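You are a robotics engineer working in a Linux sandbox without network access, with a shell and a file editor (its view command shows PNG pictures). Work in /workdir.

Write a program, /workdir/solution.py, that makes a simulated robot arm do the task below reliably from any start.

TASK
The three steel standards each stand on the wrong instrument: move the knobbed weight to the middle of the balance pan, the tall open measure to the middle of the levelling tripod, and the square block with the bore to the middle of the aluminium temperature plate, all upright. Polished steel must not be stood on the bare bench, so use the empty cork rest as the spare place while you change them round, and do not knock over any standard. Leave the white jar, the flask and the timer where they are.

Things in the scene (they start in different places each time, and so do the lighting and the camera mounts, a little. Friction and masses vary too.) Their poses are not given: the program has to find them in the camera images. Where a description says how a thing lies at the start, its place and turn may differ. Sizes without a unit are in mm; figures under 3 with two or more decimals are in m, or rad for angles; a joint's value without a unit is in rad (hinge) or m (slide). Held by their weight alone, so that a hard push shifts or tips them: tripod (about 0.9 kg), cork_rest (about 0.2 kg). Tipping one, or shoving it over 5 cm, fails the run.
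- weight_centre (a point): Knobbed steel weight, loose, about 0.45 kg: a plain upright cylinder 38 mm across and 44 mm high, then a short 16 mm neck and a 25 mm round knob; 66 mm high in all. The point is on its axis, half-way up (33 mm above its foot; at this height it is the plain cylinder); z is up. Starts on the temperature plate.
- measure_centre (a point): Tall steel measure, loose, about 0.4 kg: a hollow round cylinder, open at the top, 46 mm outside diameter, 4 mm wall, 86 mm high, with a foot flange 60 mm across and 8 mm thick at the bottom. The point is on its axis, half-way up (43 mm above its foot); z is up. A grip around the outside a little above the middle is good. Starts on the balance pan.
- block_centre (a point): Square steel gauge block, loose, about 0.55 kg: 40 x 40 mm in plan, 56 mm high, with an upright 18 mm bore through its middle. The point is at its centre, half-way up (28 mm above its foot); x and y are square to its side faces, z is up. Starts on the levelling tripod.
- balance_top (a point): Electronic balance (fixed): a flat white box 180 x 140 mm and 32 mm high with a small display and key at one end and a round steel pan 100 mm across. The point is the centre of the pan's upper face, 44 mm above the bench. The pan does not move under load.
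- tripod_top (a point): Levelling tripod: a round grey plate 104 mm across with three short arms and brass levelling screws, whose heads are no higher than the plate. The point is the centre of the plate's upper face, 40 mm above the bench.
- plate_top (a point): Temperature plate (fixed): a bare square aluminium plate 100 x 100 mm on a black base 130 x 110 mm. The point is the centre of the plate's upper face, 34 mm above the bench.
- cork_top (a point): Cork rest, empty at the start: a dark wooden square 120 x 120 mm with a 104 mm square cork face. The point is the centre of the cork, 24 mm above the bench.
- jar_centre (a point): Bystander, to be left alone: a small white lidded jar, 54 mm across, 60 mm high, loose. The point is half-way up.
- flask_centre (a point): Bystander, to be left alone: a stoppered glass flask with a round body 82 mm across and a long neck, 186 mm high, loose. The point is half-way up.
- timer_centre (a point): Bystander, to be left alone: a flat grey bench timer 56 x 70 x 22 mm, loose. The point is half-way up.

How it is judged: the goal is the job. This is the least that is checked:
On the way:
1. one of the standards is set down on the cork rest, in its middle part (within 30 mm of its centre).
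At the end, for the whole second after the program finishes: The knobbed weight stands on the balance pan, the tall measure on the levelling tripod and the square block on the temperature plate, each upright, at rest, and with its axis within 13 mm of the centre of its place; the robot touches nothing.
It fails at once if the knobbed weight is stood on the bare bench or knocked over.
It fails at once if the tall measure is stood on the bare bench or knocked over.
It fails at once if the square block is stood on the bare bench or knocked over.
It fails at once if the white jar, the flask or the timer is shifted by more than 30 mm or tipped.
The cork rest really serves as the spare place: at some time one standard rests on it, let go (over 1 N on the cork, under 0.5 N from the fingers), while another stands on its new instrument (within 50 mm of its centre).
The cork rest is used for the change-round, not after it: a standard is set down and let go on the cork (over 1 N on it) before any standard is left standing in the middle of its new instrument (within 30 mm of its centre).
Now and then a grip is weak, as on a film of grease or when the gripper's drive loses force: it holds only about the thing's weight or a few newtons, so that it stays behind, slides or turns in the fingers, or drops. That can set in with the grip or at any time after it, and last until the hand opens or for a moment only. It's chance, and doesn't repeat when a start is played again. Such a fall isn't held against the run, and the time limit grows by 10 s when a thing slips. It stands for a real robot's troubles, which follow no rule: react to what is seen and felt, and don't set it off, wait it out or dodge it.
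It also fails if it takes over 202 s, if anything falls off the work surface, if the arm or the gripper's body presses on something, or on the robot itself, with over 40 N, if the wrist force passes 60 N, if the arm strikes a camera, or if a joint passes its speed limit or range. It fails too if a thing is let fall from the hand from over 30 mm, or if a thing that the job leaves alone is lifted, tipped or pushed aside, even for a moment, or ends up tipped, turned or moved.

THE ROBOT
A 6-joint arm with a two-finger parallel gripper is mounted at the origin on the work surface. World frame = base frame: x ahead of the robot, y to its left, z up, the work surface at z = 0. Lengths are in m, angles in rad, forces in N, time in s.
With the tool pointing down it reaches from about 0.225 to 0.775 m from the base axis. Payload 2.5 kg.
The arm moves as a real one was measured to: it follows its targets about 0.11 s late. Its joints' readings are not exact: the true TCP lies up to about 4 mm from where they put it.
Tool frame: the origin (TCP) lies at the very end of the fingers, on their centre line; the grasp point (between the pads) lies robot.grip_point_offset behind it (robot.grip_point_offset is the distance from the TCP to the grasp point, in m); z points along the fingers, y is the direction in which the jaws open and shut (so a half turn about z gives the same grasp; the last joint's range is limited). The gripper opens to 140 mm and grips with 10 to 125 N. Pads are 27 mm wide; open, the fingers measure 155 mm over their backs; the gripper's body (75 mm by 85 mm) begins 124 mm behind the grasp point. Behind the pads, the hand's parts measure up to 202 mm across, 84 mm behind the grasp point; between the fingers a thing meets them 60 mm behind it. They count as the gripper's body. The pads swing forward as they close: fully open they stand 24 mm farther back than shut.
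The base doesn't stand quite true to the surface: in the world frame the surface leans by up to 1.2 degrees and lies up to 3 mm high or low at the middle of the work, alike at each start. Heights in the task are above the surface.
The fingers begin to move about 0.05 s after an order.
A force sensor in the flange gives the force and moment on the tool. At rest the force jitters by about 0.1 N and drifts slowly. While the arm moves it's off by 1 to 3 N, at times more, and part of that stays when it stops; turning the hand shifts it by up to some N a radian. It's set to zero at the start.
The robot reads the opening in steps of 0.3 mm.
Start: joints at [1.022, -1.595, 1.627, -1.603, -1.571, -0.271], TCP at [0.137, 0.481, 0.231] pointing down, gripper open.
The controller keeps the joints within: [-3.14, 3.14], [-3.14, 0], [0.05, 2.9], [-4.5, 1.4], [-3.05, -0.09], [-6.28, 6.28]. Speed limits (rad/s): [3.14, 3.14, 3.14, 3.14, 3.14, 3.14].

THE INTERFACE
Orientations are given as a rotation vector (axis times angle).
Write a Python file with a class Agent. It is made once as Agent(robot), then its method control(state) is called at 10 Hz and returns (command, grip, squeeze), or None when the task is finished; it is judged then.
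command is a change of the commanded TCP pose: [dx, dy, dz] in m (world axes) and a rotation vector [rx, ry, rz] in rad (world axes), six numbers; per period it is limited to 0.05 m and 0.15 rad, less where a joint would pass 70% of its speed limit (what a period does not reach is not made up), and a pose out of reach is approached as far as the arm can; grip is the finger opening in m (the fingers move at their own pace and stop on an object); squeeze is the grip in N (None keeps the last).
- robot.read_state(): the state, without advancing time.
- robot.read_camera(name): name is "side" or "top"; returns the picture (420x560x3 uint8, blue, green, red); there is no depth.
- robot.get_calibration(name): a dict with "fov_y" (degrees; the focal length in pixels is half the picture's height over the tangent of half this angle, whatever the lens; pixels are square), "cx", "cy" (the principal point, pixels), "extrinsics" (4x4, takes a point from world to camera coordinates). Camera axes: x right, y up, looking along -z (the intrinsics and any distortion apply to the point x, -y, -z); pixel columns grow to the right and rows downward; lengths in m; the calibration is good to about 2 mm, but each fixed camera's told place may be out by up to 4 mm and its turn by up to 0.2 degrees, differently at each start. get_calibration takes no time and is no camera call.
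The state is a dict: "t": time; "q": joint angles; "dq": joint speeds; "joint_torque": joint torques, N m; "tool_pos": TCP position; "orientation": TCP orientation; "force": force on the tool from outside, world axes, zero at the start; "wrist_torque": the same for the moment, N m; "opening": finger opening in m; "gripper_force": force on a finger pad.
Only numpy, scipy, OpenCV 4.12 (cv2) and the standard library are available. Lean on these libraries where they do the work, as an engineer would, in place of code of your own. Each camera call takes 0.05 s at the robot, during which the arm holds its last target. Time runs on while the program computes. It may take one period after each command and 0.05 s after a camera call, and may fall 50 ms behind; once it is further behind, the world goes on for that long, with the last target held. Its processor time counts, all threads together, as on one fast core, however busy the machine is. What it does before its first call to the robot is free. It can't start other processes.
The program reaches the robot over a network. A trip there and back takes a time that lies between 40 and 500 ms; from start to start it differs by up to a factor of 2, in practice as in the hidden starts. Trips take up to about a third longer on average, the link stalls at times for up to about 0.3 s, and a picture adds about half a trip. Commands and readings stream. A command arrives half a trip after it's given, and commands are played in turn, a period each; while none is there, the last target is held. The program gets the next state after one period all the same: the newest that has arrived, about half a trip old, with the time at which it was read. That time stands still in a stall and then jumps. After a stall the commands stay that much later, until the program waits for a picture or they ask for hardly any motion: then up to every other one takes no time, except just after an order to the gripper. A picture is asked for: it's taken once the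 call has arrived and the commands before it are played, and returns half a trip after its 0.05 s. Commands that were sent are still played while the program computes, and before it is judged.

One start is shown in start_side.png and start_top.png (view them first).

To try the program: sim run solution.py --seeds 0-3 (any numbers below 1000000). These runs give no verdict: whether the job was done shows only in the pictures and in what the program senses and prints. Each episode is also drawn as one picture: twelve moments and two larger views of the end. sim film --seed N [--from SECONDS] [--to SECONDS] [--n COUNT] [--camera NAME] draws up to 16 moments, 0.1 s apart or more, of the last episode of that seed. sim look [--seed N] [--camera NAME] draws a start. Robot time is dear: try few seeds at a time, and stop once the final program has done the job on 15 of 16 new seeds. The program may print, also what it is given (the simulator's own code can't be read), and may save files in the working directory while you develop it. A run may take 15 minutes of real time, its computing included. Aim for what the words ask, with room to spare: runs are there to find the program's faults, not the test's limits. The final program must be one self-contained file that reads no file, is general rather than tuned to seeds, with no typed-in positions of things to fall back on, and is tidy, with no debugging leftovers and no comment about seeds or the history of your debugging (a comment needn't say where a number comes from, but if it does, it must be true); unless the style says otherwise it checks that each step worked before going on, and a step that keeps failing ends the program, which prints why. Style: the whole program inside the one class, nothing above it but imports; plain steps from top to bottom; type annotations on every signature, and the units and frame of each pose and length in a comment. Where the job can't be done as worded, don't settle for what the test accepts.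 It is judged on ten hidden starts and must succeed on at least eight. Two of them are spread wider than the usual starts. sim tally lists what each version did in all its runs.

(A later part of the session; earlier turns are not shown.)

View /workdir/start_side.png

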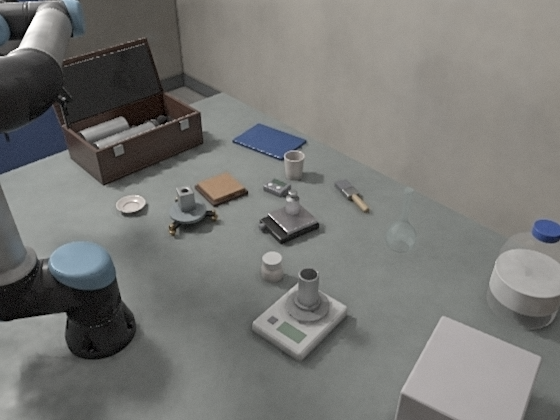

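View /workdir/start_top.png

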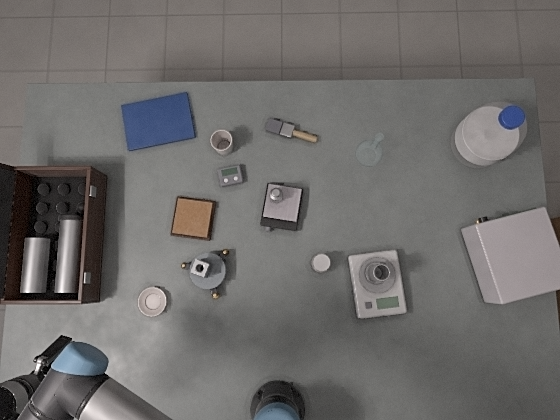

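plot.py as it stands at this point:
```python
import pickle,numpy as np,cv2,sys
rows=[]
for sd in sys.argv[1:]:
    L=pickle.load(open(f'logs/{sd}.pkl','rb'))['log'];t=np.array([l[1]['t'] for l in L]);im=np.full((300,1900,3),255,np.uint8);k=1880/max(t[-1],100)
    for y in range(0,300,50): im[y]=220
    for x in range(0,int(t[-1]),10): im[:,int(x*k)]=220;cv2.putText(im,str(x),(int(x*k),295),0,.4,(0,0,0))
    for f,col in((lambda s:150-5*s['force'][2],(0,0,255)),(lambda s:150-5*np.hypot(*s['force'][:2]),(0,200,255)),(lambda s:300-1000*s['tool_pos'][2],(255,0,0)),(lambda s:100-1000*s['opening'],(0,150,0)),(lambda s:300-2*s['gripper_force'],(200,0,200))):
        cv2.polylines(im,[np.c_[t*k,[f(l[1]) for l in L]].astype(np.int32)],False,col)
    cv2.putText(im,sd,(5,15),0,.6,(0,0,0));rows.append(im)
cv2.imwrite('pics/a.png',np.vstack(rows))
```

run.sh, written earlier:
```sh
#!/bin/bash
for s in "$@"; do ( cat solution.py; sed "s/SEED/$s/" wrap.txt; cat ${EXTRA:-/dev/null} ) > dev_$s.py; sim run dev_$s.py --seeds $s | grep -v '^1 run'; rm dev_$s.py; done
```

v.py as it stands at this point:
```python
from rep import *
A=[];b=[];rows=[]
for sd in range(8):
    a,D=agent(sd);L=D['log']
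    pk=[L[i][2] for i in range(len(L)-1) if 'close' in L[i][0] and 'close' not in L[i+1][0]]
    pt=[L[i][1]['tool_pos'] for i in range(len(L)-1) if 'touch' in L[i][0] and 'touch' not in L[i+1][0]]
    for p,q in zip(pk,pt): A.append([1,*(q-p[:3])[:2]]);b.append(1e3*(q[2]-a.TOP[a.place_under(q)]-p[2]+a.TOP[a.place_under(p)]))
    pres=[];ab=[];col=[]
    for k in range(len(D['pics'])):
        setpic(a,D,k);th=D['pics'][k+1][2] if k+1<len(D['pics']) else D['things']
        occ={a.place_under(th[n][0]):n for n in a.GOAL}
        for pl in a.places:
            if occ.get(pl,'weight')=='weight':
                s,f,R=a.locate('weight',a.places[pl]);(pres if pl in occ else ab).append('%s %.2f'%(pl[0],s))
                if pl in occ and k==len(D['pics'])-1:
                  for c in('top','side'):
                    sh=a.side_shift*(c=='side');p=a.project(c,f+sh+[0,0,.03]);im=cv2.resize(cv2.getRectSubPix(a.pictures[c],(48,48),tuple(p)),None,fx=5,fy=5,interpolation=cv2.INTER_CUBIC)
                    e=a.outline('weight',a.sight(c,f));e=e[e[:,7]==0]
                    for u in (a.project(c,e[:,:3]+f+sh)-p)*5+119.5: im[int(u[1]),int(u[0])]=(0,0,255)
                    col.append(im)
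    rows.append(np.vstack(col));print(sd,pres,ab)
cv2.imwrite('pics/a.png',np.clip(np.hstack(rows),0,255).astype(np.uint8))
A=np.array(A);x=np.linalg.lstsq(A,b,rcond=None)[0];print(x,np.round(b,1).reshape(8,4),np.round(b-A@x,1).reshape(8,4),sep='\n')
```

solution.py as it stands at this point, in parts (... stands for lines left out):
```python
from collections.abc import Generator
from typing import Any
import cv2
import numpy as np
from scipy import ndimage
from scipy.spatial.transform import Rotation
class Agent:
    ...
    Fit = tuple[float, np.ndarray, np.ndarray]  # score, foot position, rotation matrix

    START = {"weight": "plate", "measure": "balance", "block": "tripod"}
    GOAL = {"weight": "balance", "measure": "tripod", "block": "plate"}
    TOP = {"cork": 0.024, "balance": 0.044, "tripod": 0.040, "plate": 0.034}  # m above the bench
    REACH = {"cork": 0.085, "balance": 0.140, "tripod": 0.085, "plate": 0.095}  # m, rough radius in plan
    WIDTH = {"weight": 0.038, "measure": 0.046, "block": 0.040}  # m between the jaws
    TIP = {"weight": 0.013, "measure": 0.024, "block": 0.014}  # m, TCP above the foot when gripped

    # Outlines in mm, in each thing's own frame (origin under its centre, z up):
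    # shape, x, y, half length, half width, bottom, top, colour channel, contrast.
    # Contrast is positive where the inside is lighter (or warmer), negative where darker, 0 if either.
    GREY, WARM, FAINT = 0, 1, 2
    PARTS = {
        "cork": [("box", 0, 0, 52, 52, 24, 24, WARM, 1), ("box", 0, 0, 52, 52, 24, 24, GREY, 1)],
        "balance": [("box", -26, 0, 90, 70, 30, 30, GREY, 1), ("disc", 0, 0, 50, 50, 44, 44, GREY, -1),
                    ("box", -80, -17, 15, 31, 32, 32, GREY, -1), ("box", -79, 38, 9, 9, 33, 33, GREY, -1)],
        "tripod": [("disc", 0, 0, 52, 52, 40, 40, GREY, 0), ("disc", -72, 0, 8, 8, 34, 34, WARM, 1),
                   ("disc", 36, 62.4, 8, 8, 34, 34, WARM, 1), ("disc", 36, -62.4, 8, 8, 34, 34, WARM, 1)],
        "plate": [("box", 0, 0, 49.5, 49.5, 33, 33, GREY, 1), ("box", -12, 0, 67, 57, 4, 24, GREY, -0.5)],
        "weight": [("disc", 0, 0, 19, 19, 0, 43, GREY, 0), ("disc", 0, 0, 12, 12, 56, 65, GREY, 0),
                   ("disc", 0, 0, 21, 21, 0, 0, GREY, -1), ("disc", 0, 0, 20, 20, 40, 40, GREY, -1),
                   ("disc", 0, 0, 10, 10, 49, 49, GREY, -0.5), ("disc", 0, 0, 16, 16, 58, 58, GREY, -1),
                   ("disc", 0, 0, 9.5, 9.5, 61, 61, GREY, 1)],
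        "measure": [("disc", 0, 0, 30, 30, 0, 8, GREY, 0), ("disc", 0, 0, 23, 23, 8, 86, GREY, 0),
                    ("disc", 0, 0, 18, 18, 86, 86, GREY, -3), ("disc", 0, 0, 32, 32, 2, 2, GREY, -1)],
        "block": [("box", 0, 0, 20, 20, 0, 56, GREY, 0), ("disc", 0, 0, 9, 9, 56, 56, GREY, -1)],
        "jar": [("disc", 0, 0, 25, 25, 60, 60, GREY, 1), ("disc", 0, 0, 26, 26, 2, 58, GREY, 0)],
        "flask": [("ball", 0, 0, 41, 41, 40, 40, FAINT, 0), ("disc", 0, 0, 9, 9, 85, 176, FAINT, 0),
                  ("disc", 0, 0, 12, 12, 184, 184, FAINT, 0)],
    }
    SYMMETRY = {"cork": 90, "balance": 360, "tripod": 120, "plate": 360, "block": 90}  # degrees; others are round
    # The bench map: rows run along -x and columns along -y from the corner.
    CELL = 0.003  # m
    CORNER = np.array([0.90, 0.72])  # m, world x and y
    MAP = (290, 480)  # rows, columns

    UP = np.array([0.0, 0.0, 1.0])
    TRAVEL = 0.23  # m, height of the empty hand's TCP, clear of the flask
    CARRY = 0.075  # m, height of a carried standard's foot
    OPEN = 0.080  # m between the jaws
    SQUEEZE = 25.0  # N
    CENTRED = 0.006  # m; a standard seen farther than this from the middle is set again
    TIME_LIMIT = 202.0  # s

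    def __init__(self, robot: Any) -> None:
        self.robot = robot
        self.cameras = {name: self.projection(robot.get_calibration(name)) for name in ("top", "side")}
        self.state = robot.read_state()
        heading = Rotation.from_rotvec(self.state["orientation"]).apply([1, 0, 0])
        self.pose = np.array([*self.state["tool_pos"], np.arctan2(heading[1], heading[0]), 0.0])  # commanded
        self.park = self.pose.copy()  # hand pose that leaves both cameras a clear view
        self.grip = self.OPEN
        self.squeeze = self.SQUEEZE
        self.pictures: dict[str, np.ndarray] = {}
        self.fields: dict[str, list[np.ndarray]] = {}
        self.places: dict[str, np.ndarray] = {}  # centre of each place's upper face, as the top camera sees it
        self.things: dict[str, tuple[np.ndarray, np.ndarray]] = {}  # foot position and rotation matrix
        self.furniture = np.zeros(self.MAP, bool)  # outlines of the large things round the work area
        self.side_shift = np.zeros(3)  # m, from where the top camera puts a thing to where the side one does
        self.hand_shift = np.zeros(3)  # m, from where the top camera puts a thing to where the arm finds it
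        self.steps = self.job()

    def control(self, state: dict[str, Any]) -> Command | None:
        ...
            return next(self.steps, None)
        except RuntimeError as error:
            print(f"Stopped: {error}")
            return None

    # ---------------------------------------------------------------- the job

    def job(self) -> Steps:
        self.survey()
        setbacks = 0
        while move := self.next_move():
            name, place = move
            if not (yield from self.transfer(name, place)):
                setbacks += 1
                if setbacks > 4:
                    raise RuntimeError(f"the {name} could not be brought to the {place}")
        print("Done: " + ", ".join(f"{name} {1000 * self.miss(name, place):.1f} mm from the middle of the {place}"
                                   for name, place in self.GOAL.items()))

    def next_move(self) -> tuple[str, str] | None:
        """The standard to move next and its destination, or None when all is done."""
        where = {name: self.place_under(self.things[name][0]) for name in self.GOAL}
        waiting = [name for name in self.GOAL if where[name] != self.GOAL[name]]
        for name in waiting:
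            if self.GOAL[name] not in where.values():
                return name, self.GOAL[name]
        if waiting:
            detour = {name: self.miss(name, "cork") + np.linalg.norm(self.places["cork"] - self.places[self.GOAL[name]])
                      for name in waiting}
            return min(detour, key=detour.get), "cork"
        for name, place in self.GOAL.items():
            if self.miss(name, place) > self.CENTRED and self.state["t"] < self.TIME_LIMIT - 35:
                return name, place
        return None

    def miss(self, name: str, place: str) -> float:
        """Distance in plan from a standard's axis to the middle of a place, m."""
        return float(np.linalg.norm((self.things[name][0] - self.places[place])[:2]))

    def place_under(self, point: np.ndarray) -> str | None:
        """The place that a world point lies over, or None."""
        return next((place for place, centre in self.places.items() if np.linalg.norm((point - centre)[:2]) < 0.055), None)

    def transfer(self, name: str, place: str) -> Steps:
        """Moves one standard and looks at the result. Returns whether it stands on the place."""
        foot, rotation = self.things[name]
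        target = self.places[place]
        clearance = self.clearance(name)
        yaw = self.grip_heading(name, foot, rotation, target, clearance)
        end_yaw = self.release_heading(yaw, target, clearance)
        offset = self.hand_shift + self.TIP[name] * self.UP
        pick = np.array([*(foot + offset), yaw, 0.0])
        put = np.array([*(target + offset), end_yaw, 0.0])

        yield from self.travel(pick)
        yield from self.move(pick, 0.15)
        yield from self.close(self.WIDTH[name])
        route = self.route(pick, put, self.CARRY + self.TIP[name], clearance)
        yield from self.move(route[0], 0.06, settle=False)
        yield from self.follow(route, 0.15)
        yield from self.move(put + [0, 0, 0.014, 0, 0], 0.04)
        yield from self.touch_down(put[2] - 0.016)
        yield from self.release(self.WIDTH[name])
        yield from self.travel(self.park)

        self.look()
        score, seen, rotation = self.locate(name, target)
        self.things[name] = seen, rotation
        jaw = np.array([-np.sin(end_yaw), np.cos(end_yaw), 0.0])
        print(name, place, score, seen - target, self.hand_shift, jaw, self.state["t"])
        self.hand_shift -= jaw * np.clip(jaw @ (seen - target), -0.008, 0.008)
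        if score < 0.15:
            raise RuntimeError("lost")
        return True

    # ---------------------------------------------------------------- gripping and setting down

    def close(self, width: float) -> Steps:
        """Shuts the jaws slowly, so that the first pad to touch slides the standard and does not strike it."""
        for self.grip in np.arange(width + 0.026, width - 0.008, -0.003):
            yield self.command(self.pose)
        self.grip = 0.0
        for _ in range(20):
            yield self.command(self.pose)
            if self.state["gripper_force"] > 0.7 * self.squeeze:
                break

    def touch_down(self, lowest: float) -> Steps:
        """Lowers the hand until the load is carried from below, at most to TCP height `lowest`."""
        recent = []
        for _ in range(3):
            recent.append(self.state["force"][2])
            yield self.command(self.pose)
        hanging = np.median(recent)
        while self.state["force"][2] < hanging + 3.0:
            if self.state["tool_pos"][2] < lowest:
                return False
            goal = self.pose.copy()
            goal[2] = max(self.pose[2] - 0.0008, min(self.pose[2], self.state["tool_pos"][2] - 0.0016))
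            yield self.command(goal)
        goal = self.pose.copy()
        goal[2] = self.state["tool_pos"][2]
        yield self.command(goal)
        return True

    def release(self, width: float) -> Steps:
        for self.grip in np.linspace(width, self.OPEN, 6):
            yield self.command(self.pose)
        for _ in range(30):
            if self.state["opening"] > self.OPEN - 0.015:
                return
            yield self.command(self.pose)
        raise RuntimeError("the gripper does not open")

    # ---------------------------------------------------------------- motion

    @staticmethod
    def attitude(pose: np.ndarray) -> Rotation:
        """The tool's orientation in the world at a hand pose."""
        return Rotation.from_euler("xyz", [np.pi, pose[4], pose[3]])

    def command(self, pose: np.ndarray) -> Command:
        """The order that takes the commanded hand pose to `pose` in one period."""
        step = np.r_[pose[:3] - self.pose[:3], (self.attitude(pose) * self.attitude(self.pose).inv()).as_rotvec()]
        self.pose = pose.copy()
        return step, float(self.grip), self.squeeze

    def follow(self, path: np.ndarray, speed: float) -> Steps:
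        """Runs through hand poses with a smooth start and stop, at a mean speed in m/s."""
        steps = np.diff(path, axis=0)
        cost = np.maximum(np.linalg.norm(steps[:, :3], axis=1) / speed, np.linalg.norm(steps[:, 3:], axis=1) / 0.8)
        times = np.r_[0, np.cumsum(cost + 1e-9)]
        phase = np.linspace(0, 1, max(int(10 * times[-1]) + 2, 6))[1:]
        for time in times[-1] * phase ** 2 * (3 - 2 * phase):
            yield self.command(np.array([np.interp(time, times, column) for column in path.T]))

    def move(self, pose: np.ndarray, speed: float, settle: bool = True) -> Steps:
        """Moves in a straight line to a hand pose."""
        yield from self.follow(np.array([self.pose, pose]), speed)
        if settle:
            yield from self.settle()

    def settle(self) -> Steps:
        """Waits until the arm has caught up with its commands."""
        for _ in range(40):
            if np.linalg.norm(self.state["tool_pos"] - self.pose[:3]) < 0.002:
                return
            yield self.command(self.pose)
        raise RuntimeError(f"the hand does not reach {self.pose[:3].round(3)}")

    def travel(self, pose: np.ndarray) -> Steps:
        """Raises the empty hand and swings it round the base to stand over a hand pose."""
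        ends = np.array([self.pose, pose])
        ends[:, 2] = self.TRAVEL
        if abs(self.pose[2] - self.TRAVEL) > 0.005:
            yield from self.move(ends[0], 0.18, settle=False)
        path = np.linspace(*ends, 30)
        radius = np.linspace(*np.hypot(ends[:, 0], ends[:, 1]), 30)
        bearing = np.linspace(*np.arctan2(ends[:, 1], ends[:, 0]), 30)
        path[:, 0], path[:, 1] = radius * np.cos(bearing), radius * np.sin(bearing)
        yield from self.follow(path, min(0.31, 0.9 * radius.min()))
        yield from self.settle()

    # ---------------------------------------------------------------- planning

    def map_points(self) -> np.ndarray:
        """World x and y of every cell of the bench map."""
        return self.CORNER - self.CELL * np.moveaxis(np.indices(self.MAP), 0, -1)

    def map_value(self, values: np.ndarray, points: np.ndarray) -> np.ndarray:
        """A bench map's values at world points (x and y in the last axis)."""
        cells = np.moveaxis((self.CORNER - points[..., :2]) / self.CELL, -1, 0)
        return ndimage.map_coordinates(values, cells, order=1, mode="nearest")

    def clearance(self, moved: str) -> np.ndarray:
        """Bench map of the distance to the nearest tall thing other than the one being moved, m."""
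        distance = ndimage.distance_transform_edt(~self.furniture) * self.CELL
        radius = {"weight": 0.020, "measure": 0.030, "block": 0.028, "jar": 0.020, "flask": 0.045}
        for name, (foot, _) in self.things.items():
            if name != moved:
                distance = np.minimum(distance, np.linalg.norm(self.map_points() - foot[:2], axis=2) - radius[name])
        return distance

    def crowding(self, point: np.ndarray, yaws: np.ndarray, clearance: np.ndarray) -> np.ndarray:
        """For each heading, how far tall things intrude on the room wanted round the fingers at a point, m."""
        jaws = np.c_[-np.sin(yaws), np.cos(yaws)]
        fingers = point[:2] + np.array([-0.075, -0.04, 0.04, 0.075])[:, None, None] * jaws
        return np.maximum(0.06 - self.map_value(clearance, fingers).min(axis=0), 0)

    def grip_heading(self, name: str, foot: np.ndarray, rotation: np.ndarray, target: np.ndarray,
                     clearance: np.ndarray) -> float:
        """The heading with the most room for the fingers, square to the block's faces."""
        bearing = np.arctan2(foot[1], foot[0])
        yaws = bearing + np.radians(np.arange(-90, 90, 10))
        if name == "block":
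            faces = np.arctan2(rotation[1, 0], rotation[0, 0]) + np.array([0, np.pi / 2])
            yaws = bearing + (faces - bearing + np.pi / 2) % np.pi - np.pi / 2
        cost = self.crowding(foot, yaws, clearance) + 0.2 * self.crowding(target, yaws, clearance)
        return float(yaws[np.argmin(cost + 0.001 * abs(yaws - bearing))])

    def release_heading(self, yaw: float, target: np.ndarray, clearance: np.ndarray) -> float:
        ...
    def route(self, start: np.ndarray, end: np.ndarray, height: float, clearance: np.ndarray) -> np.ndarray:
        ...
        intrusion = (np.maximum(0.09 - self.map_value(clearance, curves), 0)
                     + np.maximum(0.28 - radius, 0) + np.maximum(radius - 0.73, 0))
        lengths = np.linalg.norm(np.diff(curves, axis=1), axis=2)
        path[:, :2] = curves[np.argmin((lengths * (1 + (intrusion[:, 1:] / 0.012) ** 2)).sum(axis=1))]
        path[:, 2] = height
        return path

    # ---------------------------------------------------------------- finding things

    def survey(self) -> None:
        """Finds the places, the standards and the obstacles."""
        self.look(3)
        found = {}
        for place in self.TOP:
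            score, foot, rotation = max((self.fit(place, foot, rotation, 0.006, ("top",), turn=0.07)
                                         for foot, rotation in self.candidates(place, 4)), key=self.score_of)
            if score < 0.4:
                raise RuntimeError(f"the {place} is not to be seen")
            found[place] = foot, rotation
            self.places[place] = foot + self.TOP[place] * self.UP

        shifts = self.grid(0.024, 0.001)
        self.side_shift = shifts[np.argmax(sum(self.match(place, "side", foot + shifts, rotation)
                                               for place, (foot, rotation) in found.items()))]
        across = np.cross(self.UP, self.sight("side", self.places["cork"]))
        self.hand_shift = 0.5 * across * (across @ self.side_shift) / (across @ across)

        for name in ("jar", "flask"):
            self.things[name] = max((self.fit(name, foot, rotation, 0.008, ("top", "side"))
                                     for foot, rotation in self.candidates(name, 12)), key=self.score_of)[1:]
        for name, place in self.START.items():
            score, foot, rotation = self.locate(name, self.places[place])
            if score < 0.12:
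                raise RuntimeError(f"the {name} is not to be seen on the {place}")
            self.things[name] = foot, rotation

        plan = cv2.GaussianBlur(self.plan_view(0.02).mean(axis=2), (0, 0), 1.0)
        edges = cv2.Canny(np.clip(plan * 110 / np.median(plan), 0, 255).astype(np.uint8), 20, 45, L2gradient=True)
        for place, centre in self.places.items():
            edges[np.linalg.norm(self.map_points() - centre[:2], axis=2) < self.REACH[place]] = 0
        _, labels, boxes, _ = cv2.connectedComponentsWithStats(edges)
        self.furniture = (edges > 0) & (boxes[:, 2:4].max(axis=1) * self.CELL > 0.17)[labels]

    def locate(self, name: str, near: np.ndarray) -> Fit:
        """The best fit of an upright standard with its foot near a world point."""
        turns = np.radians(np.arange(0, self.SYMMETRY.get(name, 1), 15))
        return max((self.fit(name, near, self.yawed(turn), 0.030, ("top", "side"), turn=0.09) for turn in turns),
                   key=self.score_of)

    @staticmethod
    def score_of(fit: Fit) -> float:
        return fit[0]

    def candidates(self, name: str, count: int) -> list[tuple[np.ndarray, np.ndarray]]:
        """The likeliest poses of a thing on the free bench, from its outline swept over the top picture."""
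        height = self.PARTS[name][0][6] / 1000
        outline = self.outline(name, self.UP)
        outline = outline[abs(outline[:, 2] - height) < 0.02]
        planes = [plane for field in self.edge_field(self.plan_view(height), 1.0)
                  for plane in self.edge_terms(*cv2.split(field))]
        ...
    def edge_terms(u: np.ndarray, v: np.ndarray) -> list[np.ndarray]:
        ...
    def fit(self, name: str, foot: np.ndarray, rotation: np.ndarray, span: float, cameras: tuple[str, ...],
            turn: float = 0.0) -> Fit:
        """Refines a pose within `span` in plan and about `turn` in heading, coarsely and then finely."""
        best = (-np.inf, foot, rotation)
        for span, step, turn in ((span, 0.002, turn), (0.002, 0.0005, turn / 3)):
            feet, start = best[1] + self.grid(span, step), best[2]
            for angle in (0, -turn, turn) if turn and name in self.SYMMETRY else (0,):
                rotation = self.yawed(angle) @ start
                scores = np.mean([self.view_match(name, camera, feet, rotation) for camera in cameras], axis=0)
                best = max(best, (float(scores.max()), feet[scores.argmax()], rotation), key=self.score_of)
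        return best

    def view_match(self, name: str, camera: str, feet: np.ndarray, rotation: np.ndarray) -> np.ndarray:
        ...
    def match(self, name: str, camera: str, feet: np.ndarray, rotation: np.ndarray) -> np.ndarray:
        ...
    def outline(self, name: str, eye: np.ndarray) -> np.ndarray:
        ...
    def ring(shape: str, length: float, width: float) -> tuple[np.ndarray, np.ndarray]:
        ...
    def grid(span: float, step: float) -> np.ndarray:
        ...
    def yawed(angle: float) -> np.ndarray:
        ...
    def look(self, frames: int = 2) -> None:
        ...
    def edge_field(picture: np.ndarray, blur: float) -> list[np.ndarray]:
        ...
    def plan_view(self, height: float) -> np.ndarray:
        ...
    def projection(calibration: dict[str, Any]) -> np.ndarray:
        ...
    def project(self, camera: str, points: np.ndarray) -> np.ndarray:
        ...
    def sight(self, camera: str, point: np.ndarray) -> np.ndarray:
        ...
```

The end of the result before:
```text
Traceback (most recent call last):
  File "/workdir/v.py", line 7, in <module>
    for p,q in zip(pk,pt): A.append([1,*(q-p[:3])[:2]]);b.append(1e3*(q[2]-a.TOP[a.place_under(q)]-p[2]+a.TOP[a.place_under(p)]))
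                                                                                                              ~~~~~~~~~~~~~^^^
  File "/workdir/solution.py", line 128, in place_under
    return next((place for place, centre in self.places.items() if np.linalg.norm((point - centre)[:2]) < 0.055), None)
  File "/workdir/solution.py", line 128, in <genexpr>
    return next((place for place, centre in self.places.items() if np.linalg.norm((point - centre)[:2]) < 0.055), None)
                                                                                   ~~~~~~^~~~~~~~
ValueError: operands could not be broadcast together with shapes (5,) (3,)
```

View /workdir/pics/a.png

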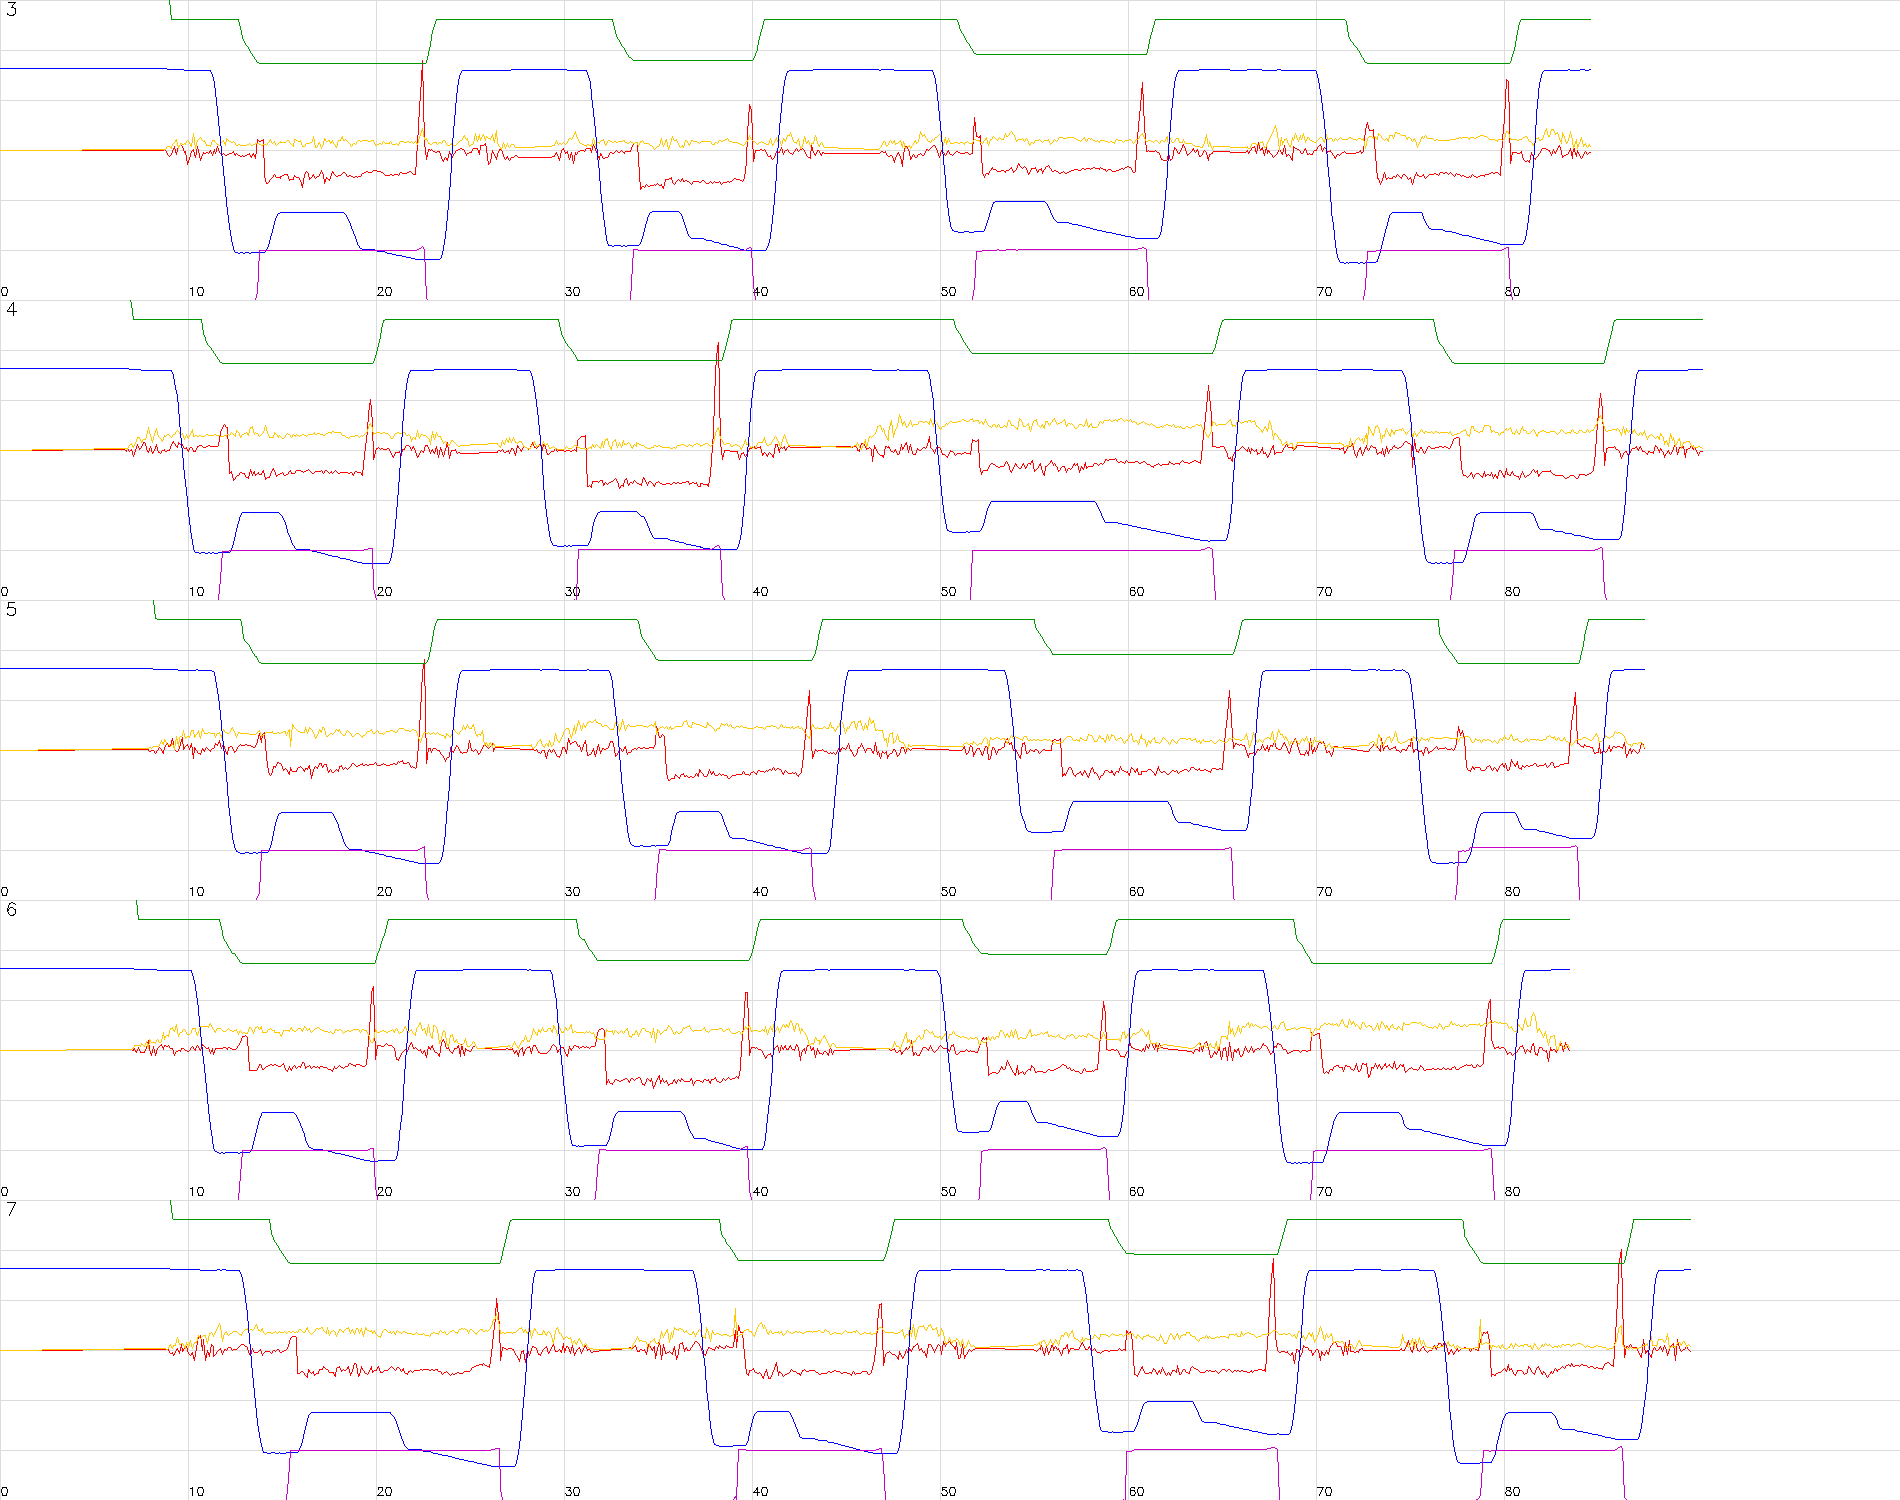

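```bash
cd /workdir; sed -i 's/a.place_under(p)/a.place_under(p[:3])/' v.py; python3 v.py
```

View /workdir/pics/a.png

```text
0 ['p 0.39', 'p 0.39', 'b 0.22', 'b 0.22', 'b 0.23'] ['c 0.04', 'b 0.10', 'p 0.02', 't 0.09', 'c 0.04']
1 ['p 0.30', 'p 0.30', 'p 0.30', 'b 0.37', 'b 0.37'] ['c 0.03', 't 0.04', 'b 0.11', 'p 0.06', 'c 0.03']
2 ['p 0.34', 'c 0.28', 'c 0.28', 'c 0.28', 'b 0.17'] ['c 0.04', 'p 0.03', 't 0.03', 'b 0.14', 'c 0.03']
3 ['p 0.42', 'c 0.28', 'c 0.28', 'c 0.28', 'b 0.34'] ['c 0.04', 'p 0.04', 't 0.04', 'b 0.09', 'c 0.05']
4 ['p 0.38', 'c 0.32', 'c 0.32', 'c 0.32', 'b 0.29'] ['c 0.03', 'p 0.04', 't 0.04', 'b 0.12', 'c 0.02']
5 ['p 0.28', 'c 0.31', 'c 0.31', 'c 0.31', 'b 0.21'] ['c 0.07', 'p 0.04', 't 0.06', 'b 0.09', 'c 0.07']
6 ['p 0.39', 'c 0.25', 'c 0.26', 'c 0.25', 'b 0.27'] ['c 0.05', 'p 0.04', 't 0.03', 'b 0.11', 'c 0.05']
7 ['p 0.39', 'c 0.28', 'c 0.29', 'c 0.29', 'b 0.34'] ['c 0.06', 'p 0.04', 't 0.06', 'b 0.08', 'c 0.06']
[ 0.9197853  -7.03140898 -5.1402475 ]
[[ 5.2 -1.9  5.3 -1.6]
 [ 3.9 -2.5  4.   2.2]
 [ 2.8  3.1 -3.  -1.6]
 [ 3.5  1.5 -2.3 -1.3]
 [-0.5  2.9 -4.8  3.7]
 [-0.1 -1.7  5.3  5. ]
 [ 2.   2.7 -0.6 -2.7]
 [-3.1 -1.7  2.   4. ]]
[[ 4.7 -0.4 -0.3 -0.9]
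 [ 4.2 -0.4 -0.2  0.4]
 [-0.4 -0.  -1.6 -0.5]
 [-0.5  0.  -1.4 -0.5]
 [-0.4  0.5 -1.6 -0.8]
 [-1.  -0.3  0.   6.1]
 [-0.7  0.5 -1.2 -0.8]
 [-1.8 -0.6 -0.7  0.7]]
```

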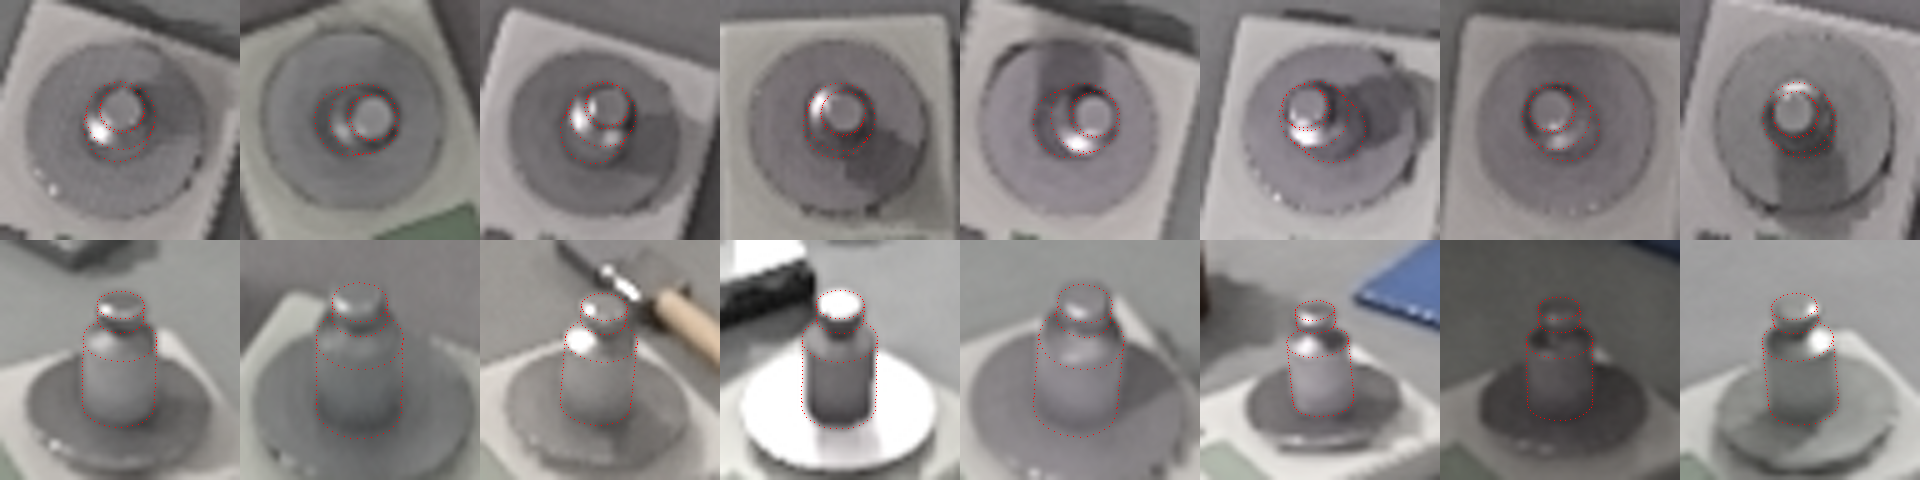

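```bash
cd /workdir; cp solution.py v1.py; python3 - <<'E'
s=open('solution.py').read()
def rep(a,b):
    global s
    assert s.count(a)==1,a
    s=s.replace(a,b)
def sect(a,b,new):
    global s
    i=s.index(a);j=s.index(b,i);s=s[:i]+new+s[j:]
rep('''    TIP = {"weight": 0.013, "measure": 0.024, "block": 0.014}  # m, TCP above the foot when gripped
''','''    TIP = {"weight": 0.012, "measure": 0.023, "block": 0.013}  # m, TCP above the foot when gripped
    # For a standard on its side: the height of its foot's centre (m), and how far its axis dips from there (rad).
    LYING = {"weight": (0.019, 0.0), "measure": (0.030, 0.09), "block": (0.020, 0.0)}
    SEEN = {"weight": 0.13, "measure": 0.35, "block": 0.35}  # least score of an upright standard that is there
''')
rep("CARRY = 0.075","CARRY = 0.080")
rep("    CENTRED = 0.006  # m; a standard seen farther than this from the middle is set again\n","    CENTRED = 0.007  # m; a standard seen farther than this from the middle is set again\n    ALLOWED = 0.012  # m; the same on the cork, and elsewhere when time is short\n")
rep("        self.things: dict[str, tuple[np.ndarray, np.ndarray]] = {}  # foot position and rotation matrix\n","        self.things: dict[str, tuple[np.ndarray, np.ndarray]] = {}  # foot position and rotation matrix\n        self.bases: dict[str, tuple[np.ndarray, np.ndarray]] = {}  # the same for the instruments and the cork rest\n        self.clutter = np.zeros(self.MAP)  # m from each map cell to the nearest thing on the bench at the start\n")
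sect("    def job(self)","    # ---------------------------------------------------------------- motion",'''    def job(self) -> Steps:
        """One standard goes to the cork, the other two move up in turn, and the first takes the last place."""
        self.survey()
        wanted = {place: name for name, place in self.GOAL.items()}
        detour = {name: self.miss(name, "cork") + np.linalg.norm(self.places["cork"] - self.places[place])
                  for name, place in self.GOAL.items()}
        first = min(detour, key=detour.get)
        second = wanted[self.START[first]]
        third = wanted[self.START[second]]

        yield from self.bring(first, "cork")
        yield from self.bring(second, self.GOAL[second])
        yield from self.bring(third, self.GOAL[third])
        yield from self.bring(first, self.GOAL[first])

        for name, place in self.GOAL.items():
            score, foot, rotation = self.locate(name, self.places[place])
            if score < self.SEEN[name]:
                raise RuntimeError(f"the {name} no longer stands on the {place}")
            self.things[name] = foot, rotation
            yield from self.bring(name, place, self.ALLOWED)
            print(f"The {name} stands {1000 * self.miss(name, place):.1f} mm from the middle of the {place}.")

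    def bring(self, name: str, place: str, tolerance: float = CENTRED) -> Steps:
        """Moves a standard until it is seen upright within `tolerance` (m) of the middle of a place."""
        attempts = 0
        while not (self.upright(name) and self.miss(name, place) < tolerance):
            if attempts == 5:
                raise RuntimeError(f"the {name} could not be stood on the {place} in {attempts} attempts")
            attempts += 1
            before = self.plan_view(0.05)
            was_upright = self.upright(name)
            heading = yield from self.transfer(name, place)
            yield from self.travel(self.park)
            self.look()
            self.follow_bases()

            score, foot, rotation = self.locate(name, self.places[place])
            if heading is None or score < self.SEEN[name]:
                score, foot, rotation = self.search(name, before)
            elif was_upright:
                # The jaws centre a standard, so its miss across them is the offset between camera and arm.
                jaws = np.array([-np.sin(heading), np.cos(heading), 0.0])
                self.hand_shift -= jaws * np.clip(0.8 * jaws @ (foot - self.places[place]), -0.006, 0.006)
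            self.things[name] = foot, rotation
            if place == "cork" or attempts > 2 or self.state["t"] > self.TIME_LIMIT - 60:
                tolerance = self.ALLOWED

    def transfer(self, name: str, place: str) -> Steps:
        """Picks a standard up and sets it on a place. Returns the hand's heading there, or None after a mishap."""
        clearance = self.clearance(name)
        plan = self.plan_upright if self.upright(name) else self.plan_lying
        pick, put = plan(name, self.places[place], clearance)
        height = self.CARRY + put[2] - self.places[place][2]  # m, of the TCP while carrying

        yield from self.travel(pick)
        if not (yield from self.approach(name, pick)):
            print(f"The fingers met something on the way down to the {name}.")
            return None
        empty = yield from self.weigh()
        if not (yield from self.close(self.WIDTH[name])):
            print(f"The grip on the {name} is not sound.")
            yield from self.release()
            return None
        if not (yield from self.lift(height, empty)):
            print(f"The {name} did not come up with the hand.")
            yield from self.set_down(pick[2])
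            return None
        if not (yield from self.carry(name, put, clearance)):
            print(f"The {name} fell from the hand.")
            return None
        if not (yield from self.set_down(put[2])):
            print(f"The {name} was not felt to land on the {place}.")
            return None
        return put[3]

    def miss(self, name: str, place: str) -> float:
        """Distance in plan from a standard's axis to the middle of a place, m."""
        return float(np.linalg.norm((self.things[name][0] - self.places[place])[:2]))

    def upright(self, name: str) -> bool:
        return bool(self.things[name][1][2, 2] > 0.9)

    # ---------------------------------------------------------------- gripping, carrying and setting down

    def approach(self, name: str, pick: np.ndarray) -> Steps:
        """Lowers the open hand round a standard, by feel if it has fallen. Returns whether the hand got there."""
        if self.upright(name) and min(self.miss(name, place) for place in self.places) < 0.035:
            yield from self.move(pick, 0.15)
            return True
        yield from self.move(self.raised(pick, pick[2] + 0.04), 0.15)
        yield from self.feel_down(pick[2], pick[2] + 0.008)
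        arrived = self.pose[2] < pick[2] + 0.008
        yield from self.move(self.raised(pick, self.pose[2] + 0.002), 0.02)
        return arrived

    def weigh(self) -> Steps:
        """Holds still and returns the upward force on the tool, N."""
        forces = []
        for _ in range(4):
            yield self.command(self.pose)
            forces.append(self.state["force"][2])
        return float(np.median(forces))

    def close(self, width: float) -> Steps:
        """Shuts the jaws slowly, so that the first pad slides the standard and does not strike it.

        Returns whether they press properly on something `width` (m) wide.
        """
        for opening in np.arange(width + 0.026, width - 0.008, -0.003):
            self.grip = opening
            yield self.command(self.pose)
        self.grip = 0.0
        for _ in range(20):
            yield self.command(self.pose)
            if self.state["gripper_force"] > 0.7 * self.SQUEEZE and abs(self.state["opening"] - width) < 0.004:
                return True
        return False

    def holding(self) -> bool:
        """Whether there is something between the shut jaws."""
        return self.state["opening"] > 0.010

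    def lift(self, height: float, empty: float) -> Steps:
        """Raises the TCP to `height`. Returns whether the load hangs free; `empty` is the bare hand's force."""
        # Ending with a short way down tells a hanging load from one that only drags on the rising fingers.
        yield from self.move(self.raised(self.pose, height + 0.003), 0.06, settle=False)
        yield from self.move(self.raised(self.pose, height + 0.001), 0.02)
        loaded = yield from self.weigh()
        return self.holding() and loaded < empty - 1.0

    def carry(self, name: str, put: np.ndarray, clearance: np.ndarray) -> Steps:
        """Takes the load to stand over a hand pose. Returns whether it is still held."""
        for command in self.follow(self.route(self.pose, put, clearance), 0.15):
            yield command
            if self.state["opening"] < self.WIDTH[name] - 0.006:
                # It has slid out, or as far as a thinner part, where it hangs lower and needs more height.
                yield from self.move(self.raised(self.pose, self.pose[2] + 0.04), 0.06)
                if self.holding():
                    yield from self.follow(self.route(self.pose, put, clearance), 0.10)
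                break
        yield from self.settle()
        return self.holding()

    def set_down(self, expected: float) -> Steps:
        """Lowers the load by feel and lets go. It should land at TCP height `expected`; returns whether it landed."""
        landed = yield from self.feel_down(expected - 0.020, expected + 0.010)
        if not self.holding():
            return False
        yield from self.release()
        return landed

    def feel_down(self, lowest: float, careful: float) -> Steps:
        """Lowers the TCP until something bears on the hand, at most to `lowest`. Returns whether something does.

        The command stays only a little ahead of the arm, less below the height `careful`, which bounds
        the force of the touch however late the readings are.
        """
        forces = [(yield from self.weigh())] * 5
        while self.pose[2] > lowest and self.holding():
            height, force = self.state["tool_pos"][2], self.state["force"][2]
            free = np.median(forces[-15:])
            if force > free + 4.0:
                yield self.command(self.raised(self.pose, height))
                if (yield from self.weigh()) > free + 2.5 and self.state["force"][2] > free + 2.5:
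                    return True
                continue
            forces.append(min(force, free + 0.5))
            lead = 0.0028 if height > careful else 0.0016
            yield self.command(self.raised(self.pose, np.clip(height - lead, self.pose[2] - lead / 2, self.pose[2])))
        return False

    def release(self) -> Steps:
        """Opens the jaws gently."""
        for opening in np.linspace(self.state["opening"], self.OPEN, 6):
            self.grip = opening
            yield self.command(self.pose)
        for _ in range(30):
            if self.state["opening"] > self.OPEN - 0.015:
                return
            yield self.command(self.pose)
        raise RuntimeError("the gripper does not open")

''')
rep("        self.squeeze = self.SQUEEZE\n","")
rep("float(self.grip), self.squeeze","float(self.grip), self.SQUEEZE")
rep('''    def command(self''','''    @staticmethod
    def raised(pose: np.ndarray, height: float) -> np.ndarray:
        """The same hand pose with the TCP at another height."""
        return np.array([pose[0], pose[1], height, pose[3], pose[4]])

    def command(self''')
rep('''        ends = np.array([self.pose, pose])
        ends[:, 2] = self.TRAVEL
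''','''        ends = np.array([self.raised(self.pose, self.TRAVEL), self.raised(pose, self.TRAVEL)])
''')
rep("        path = np.linspace(*ends, 30)\n","        self.grip = self.OPEN\n        path = np.linspace(*ends, 30)\n")
sect("    def grip_heading","    # ---------------------------------------------------------------- finding things",'''    def plan_upright(self, name: str, target: np.ndarray, clearance: np.ndarray) -> tuple[np.ndarray, np.ndarray]:
        """Hand poses for taking a standing standard and putting it on `target`, with most room for the fingers."""
        foot, rotation = self.things[name]
        bearing = np.arctan2(foot[1], foot[0])
        turns = np.radians(np.arange(-90, 91, 10))
        yaws = bearing + turns
        if name == "block":
            faces = np.arctan2(rotation[1, 0], rotation[0, 0]) + np.array([0, np.pi / 2])
            yaws = bearing + (faces - bearing + np.pi / 2) % np.pi - np.pi / 2
        cost = self.crowding(foot, yaws, clearance) + 0.2 * self.crowding(target, yaws, clearance)
        yaw = yaws[np.argmin(cost + 0.001 * abs(yaws - bearing))]
        end_yaw = yaw + turns[np.argmin(self.crowding(target, yaw + turns, clearance) + 0.008 * abs(turns))]
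        offset = self.hand_shift + self.TIP[name] * self.UP
        return np.array([*(foot + offset), yaw, 0.0]), np.array([*(target + offset), end_yaw, 0.0])

    def plan_lying(self, name: str, target: np.ndarray, clearance: np.ndarray) -> tuple[np.ndarray, np.ndarray]:
        """Hand poses for a fallen standard: the hand leans over its top, then the other way to stand it up."""
        foot, rotation = self.things[name]
        axis = rotation[:, 2]
        tip = self.TIP[name] + 0.008  # m along the axis
        point = foot + tip * axis + self.hand_shift
        bearing = np.arctan2(point[1], point[0])
        yaw = bearing + (np.arctan2(axis[1], axis[0]) - bearing + np.pi) % (2 * np.pi) - np.pi
        pick = np.array([*point, yaw, np.radians(45)])
        if self.awkwardness(pick, clearance) > 0:
            pick[4] = np.radians(32)
        end_yaws = np.arctan2(target[1], target[0]) + np.radians(np.arange(-180, 180, 15))
        puts = [np.array([*(target + tip * self.UP + self.hand_shift), end_yaw, pick[4] - np.arccos(axis[2])])
                for end_yaw in end_yaws]
        costs = [self.awkwardness(put, clearance) + 0.005 * abs(put[3] - yaw) for put in puts]
        return pick, puts[np.argmin(costs)]

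    def awkwardness(self, pose: np.ndarray, clearance: np.ndarray) -> float:
        """How far a leaning hand intrudes on tall things or puts the wrist out of easy reach, m."""
        spine = pose[:3] - np.outer([0.04, 0.10, 0.16, 0.25], self.attitude(pose).apply(self.UP))
        wrist = np.hypot(*spine[-1, :2])
        return max(0.09 - self.map_value(clearance, spine).min(), 0) + max(0.33 - wrist, wrist - 0.70, 0)

    def route(self, start: np.ndarray, end: np.ndarray, clearance: np.ndarray) -> np.ndarray:
        """Level hand poses along a short cubic Bezier curve, away from tall things and by choice over bare bench."""
        s = np.linspace(0, 1, 50)[:, None]
        bends = np.stack(np.meshgrid(*[np.linspace(-0.3, 0.3, 7)] * 4), -1).reshape(-1, 2, 1, 2)
        path = start + s * (self.raised(end, start[2]) - start)
        curves = path[:, :2] + 3 * s * (1 - s) ** 2 * bends[:, 0] + 3 * s ** 2 * (1 - s) * bends[:, 1]
        radius = np.linalg.norm(curves, axis=2)
        intrusion = (np.maximum(0.09 - self.map_value(clearance, curves), 0)
                     + np.maximum(0.28 - radius, 0) + np.maximum(radius - 0.73, 0))
        price = 1 + (intrusion / 0.012) ** 2 + (self.map_value(self.clutter, curves) < 0.03)
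        lengths = np.linalg.norm(np.diff(curves, axis=1), axis=2)
        path[:, :2] = curves[np.argmin((lengths * price[:, 1:]).sum(axis=1))]
        return path

''')
rep('''        return np.maximum(0.06 - self.map_value(clearance, fingers).min(axis=0), 0)
''','''        intrusion = np.maximum(0.06 - self.map_value(clearance, fingers).min(axis=0), 0)
        if point[2] < 0.02:  # on the bench, where low things are in the way too
            intrusion += 3 * np.maximum(0.04 - self.map_value(self.clutter, fingers[1:3]), 0).sum(axis=0)
        return intrusion
''')
rep("how far tall things intrude on the room wanted","how far other things intrude on the room wanted")
rep("        found = {}\n","");rep("found[place] = foot","self.bases[place] = foot");rep("in found.items()","in self.bases.items()")
rep("if score < 0.12:","if score < self.SEEN[name]:")
rep('''        for place, centre in self.places.items():
            edges[np.linalg.norm(self.map_points() - centre[:2], axis=2) < self.REACH[place]] = 0
''','''        self.clutter = ndimage.distance_transform_edt(~ndimage.binary_fill_holes(edges)) * self.CELL
        for place, centre in self.places.items():
            edges[np.linalg.norm(self.map_points() - centre[:2], axis=2) < self.REACH[place]] = 0
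''')
rep('''    def locate(self''','''    def follow_bases(self) -> None:
        """Finds the two loose places again, in case they were nudged."""
        for place in ("tripod", "cork"):
            score, foot, rotation = self.fit(place, *self.bases[place], 0.020, ("top",), turn=0.07)
            if score > 0.4:
                self.bases[place] = foot, rotation
                self.places[place] = foot + self.TOP[place] * self.UP

    def search(self, name: str, before: np.ndarray) -> Fit:
        """Finds a mislaid standard, standing or lying: where it last was, or where the plan view has changed."""
        after = self.plan_view(0.05)
        change = abs(after / np.median(after) - before / np.median(before)).mean(axis=2)
        change = cv2.GaussianBlur(np.clip(change - 0.03, 0, 0.15), (0, 0), 5)
        foot, rotation = self.things[name]
        spots = [foot + 0.03 * rotation[:, 2]]
        for _ in range(3):
            row, column = np.unravel_index(change.argmax(), change.shape)
            if change[row, column] > 0.01:
                spots.append(np.r_[self.map_points()[row, column], 0.05])
            cv2.circle(change, (int(column), int(row)), 18, 0, -1)

        rise, dip = self.LYING[name]
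        on_side = Rotation.from_euler("y", np.pi / 2 + dip).as_matrix()
        fits = []
        for spot in spots:
            sight = self.sight("top", spot)
            for level in self.levels(spot):
                middle = spot + sight * (level + 0.03 - spot[2]) / sight[2]
                fits.append(self.locate(name, middle - 0.03 * self.UP))
                rough = []
                for heading in np.radians(np.arange(0, 360, 15)):
                    rotation = self.yawed(heading) @ on_side
                    foot = np.r_[(middle - 0.03 * rotation[:, 2])[:2], level + rise]
                    rough.append(self.fit(name, foot, rotation, 0.030, ("top",)))
                fits += [self.fit(name, foot, rotation, 0.006, ("top", "side"), turn=0.09)
                         for _, foot, rotation in sorted(rough, key=self.score_of)[-4:]]
        best = max(fits, key=self.score_of)
        print([(round(f[0], 2), f[1].round(3).tolist(), f[2][:, 2].round(2).tolist()) for f in sorted(fits, key=self.score_of)[-4:]])
        if best[0] < self.SEEN[name]:
            raise RuntimeError(f"the {name} is not to be seen any more")
        return best

    def levels(self, point: np.ndarray) -> list[float]:
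        """Heights of the surfaces on which a thing seen at a world point may rest, m."""
        distance = {place: np.linalg.norm((point - centre)[:2]) for place, centre in self.places.items()}
        heights = [self.TOP[place] for place in self.places if distance[place] < 0.08]
        if 0.04 < distance["balance"] < self.REACH["balance"]:
            heights.append(0.032)  # the balance's case
        if min(distance.values()) > 0.04:
            heights.append(0.0)
        return heights

    def locate(self''')
rep("if turn and name in self.SYMMETRY else","if turn and (name in self.SYMMETRY or start[2, 2] < 0.9) else")
open('solution.py','w').write(s)
E
cat > inj.txt <<'E'

_W = Agent
class Agent(_W):
    # drops every standard once, part-way along its carry, and only looks at the result
    def job(s):
        s.survey()
        for name, frac in (('weight', .45), ('measure', .45), ('block', .45)):
            s._frac = frac; before = s.plan_view(.05)
            r = yield from s.transfer(name, 'cork')
            yield from s.travel(s.park); s.look()
            try: s.things[name] = s.search(name, before)[1:]
            except RuntimeError as e: print(e)
    def carry(s, name, put, clearance):
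        s._p0 = s.pose.copy(); k = 0; d = np.linalg.norm((put - s.pose)[:2]); g = super().carry(name, put, clearance)
        while True:
            try: c = next(g)
            except StopIteration as e: return e.value
            if k < 4 and (k or np.linalg.norm((s.pose - s._p0)[:2]) > s._frac * d): k += 1; c = (c[0], s.WIDTH[name] + .003, c[2])
            yield c
E
EXTRA=inj.txt ./run.sh 4 7; python3 plot.py 4 7
```

```text
seed 4: ran (126.18 s, 21.67 s of it while the program computed)
  peaks (forces smoothed over 0.04 s; joint_speed as a share of its limit): {'wrist_N': 17.86, 'joint_speed': 0.29}
  printed:
    The weight fell from the hand.
    [(0.12, [0.417, 0.081, 0.053], [0.97, -0.23, 0.0]), (0.16, [0.586, 0.037, 0.019], [-0.88, -0.47, 0.0]), (0.16, [0.578, 0.045, 0.019], [-0.71, -0.71, 0.0]), (0.31, [0.564, 0.029, 0.0], [0.0, 0.0, 1.0])]
    The measure did not come up with the hand.
    [(0.44, [0.437, -0.333, 0.044], [0.0, 0.0, 1.0]), (0.47, [0.439, -0.331, 0.032], [0.0, 0.0, 1.0]), (0.75, [0.431, -0.337, 0.044], [0.0, 0.0, 1.0]), (0.75, [0.431, -0.337, 0.044], [0.0, 0.0, 1.0])]
    The block fell from the hand.
    [(0.38, [0.621, 0.256, 0.02], [-0.39, -0.92, 0.0]), (0.4, [0.639, 0.218, 0.02], [-0.97, 0.26, 0.0]), (0.6, [0.606, 0.224, 0.0], [0.0, 0.0, 1.0]), (0.72, [0.603, 0.225, 0.0], [0.0, 0.0, 1.0])]
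seed 4 drawn, picture: /workdir/pics/film_26_4.png
seed 7: ran (78.15 s, 24.93 s of it while the program computed)
  peaks (forces smoothed over 0.04 s; joint_speed as a share of its limit): {'wrist_N': 4.96, 'joint_speed': 0.31}
  printed:
    The weight fell from the hand.
    [(0.16, [0.544, 0.11, 0.032], [0.0, 0.0, 1.0]), (0.16, [0.542, 0.113, 0.0], [0.0, 0.0, 1.0]), (0.17, [0.567, 0.157, 0.019], [-0.37, -0.93, 0.0]), (0.19, [0.56, 0.141, 0.019], [0.12, -0.99, 0.0])]
    The measure fell from the hand.
    [(0.35, [0.327, 0.022, 0.062], [0.12, 0.99, -0.09]), (0.36, [0.347, 0.025, 0.03], [-0.09, 0.99, -0.09]), (0.36, [0.336, 0.021, 0.062], [0.26, 0.96, -0.09]), (0.37, [0.339, 0.022, 0.03], [0.23, 0.97, -0.09])]
    The block fell from the hand.
    [(0.45, [0.578, 0.045, 0.02], [-0.97, -0.23, 0.0]), (0.46, [0.525, 0.034, 0.02], [0.98, 0.2, 0.0]), (0.69, [0.609, 0.051, 0.02], [-0.98, -0.2, 0.0]), (0.7, [0.554, 0.04, 0.02], [0.98, 0.2, 0.0])]
seed 7 drawn, picture: /workdir/pics/film_27_7.png
```

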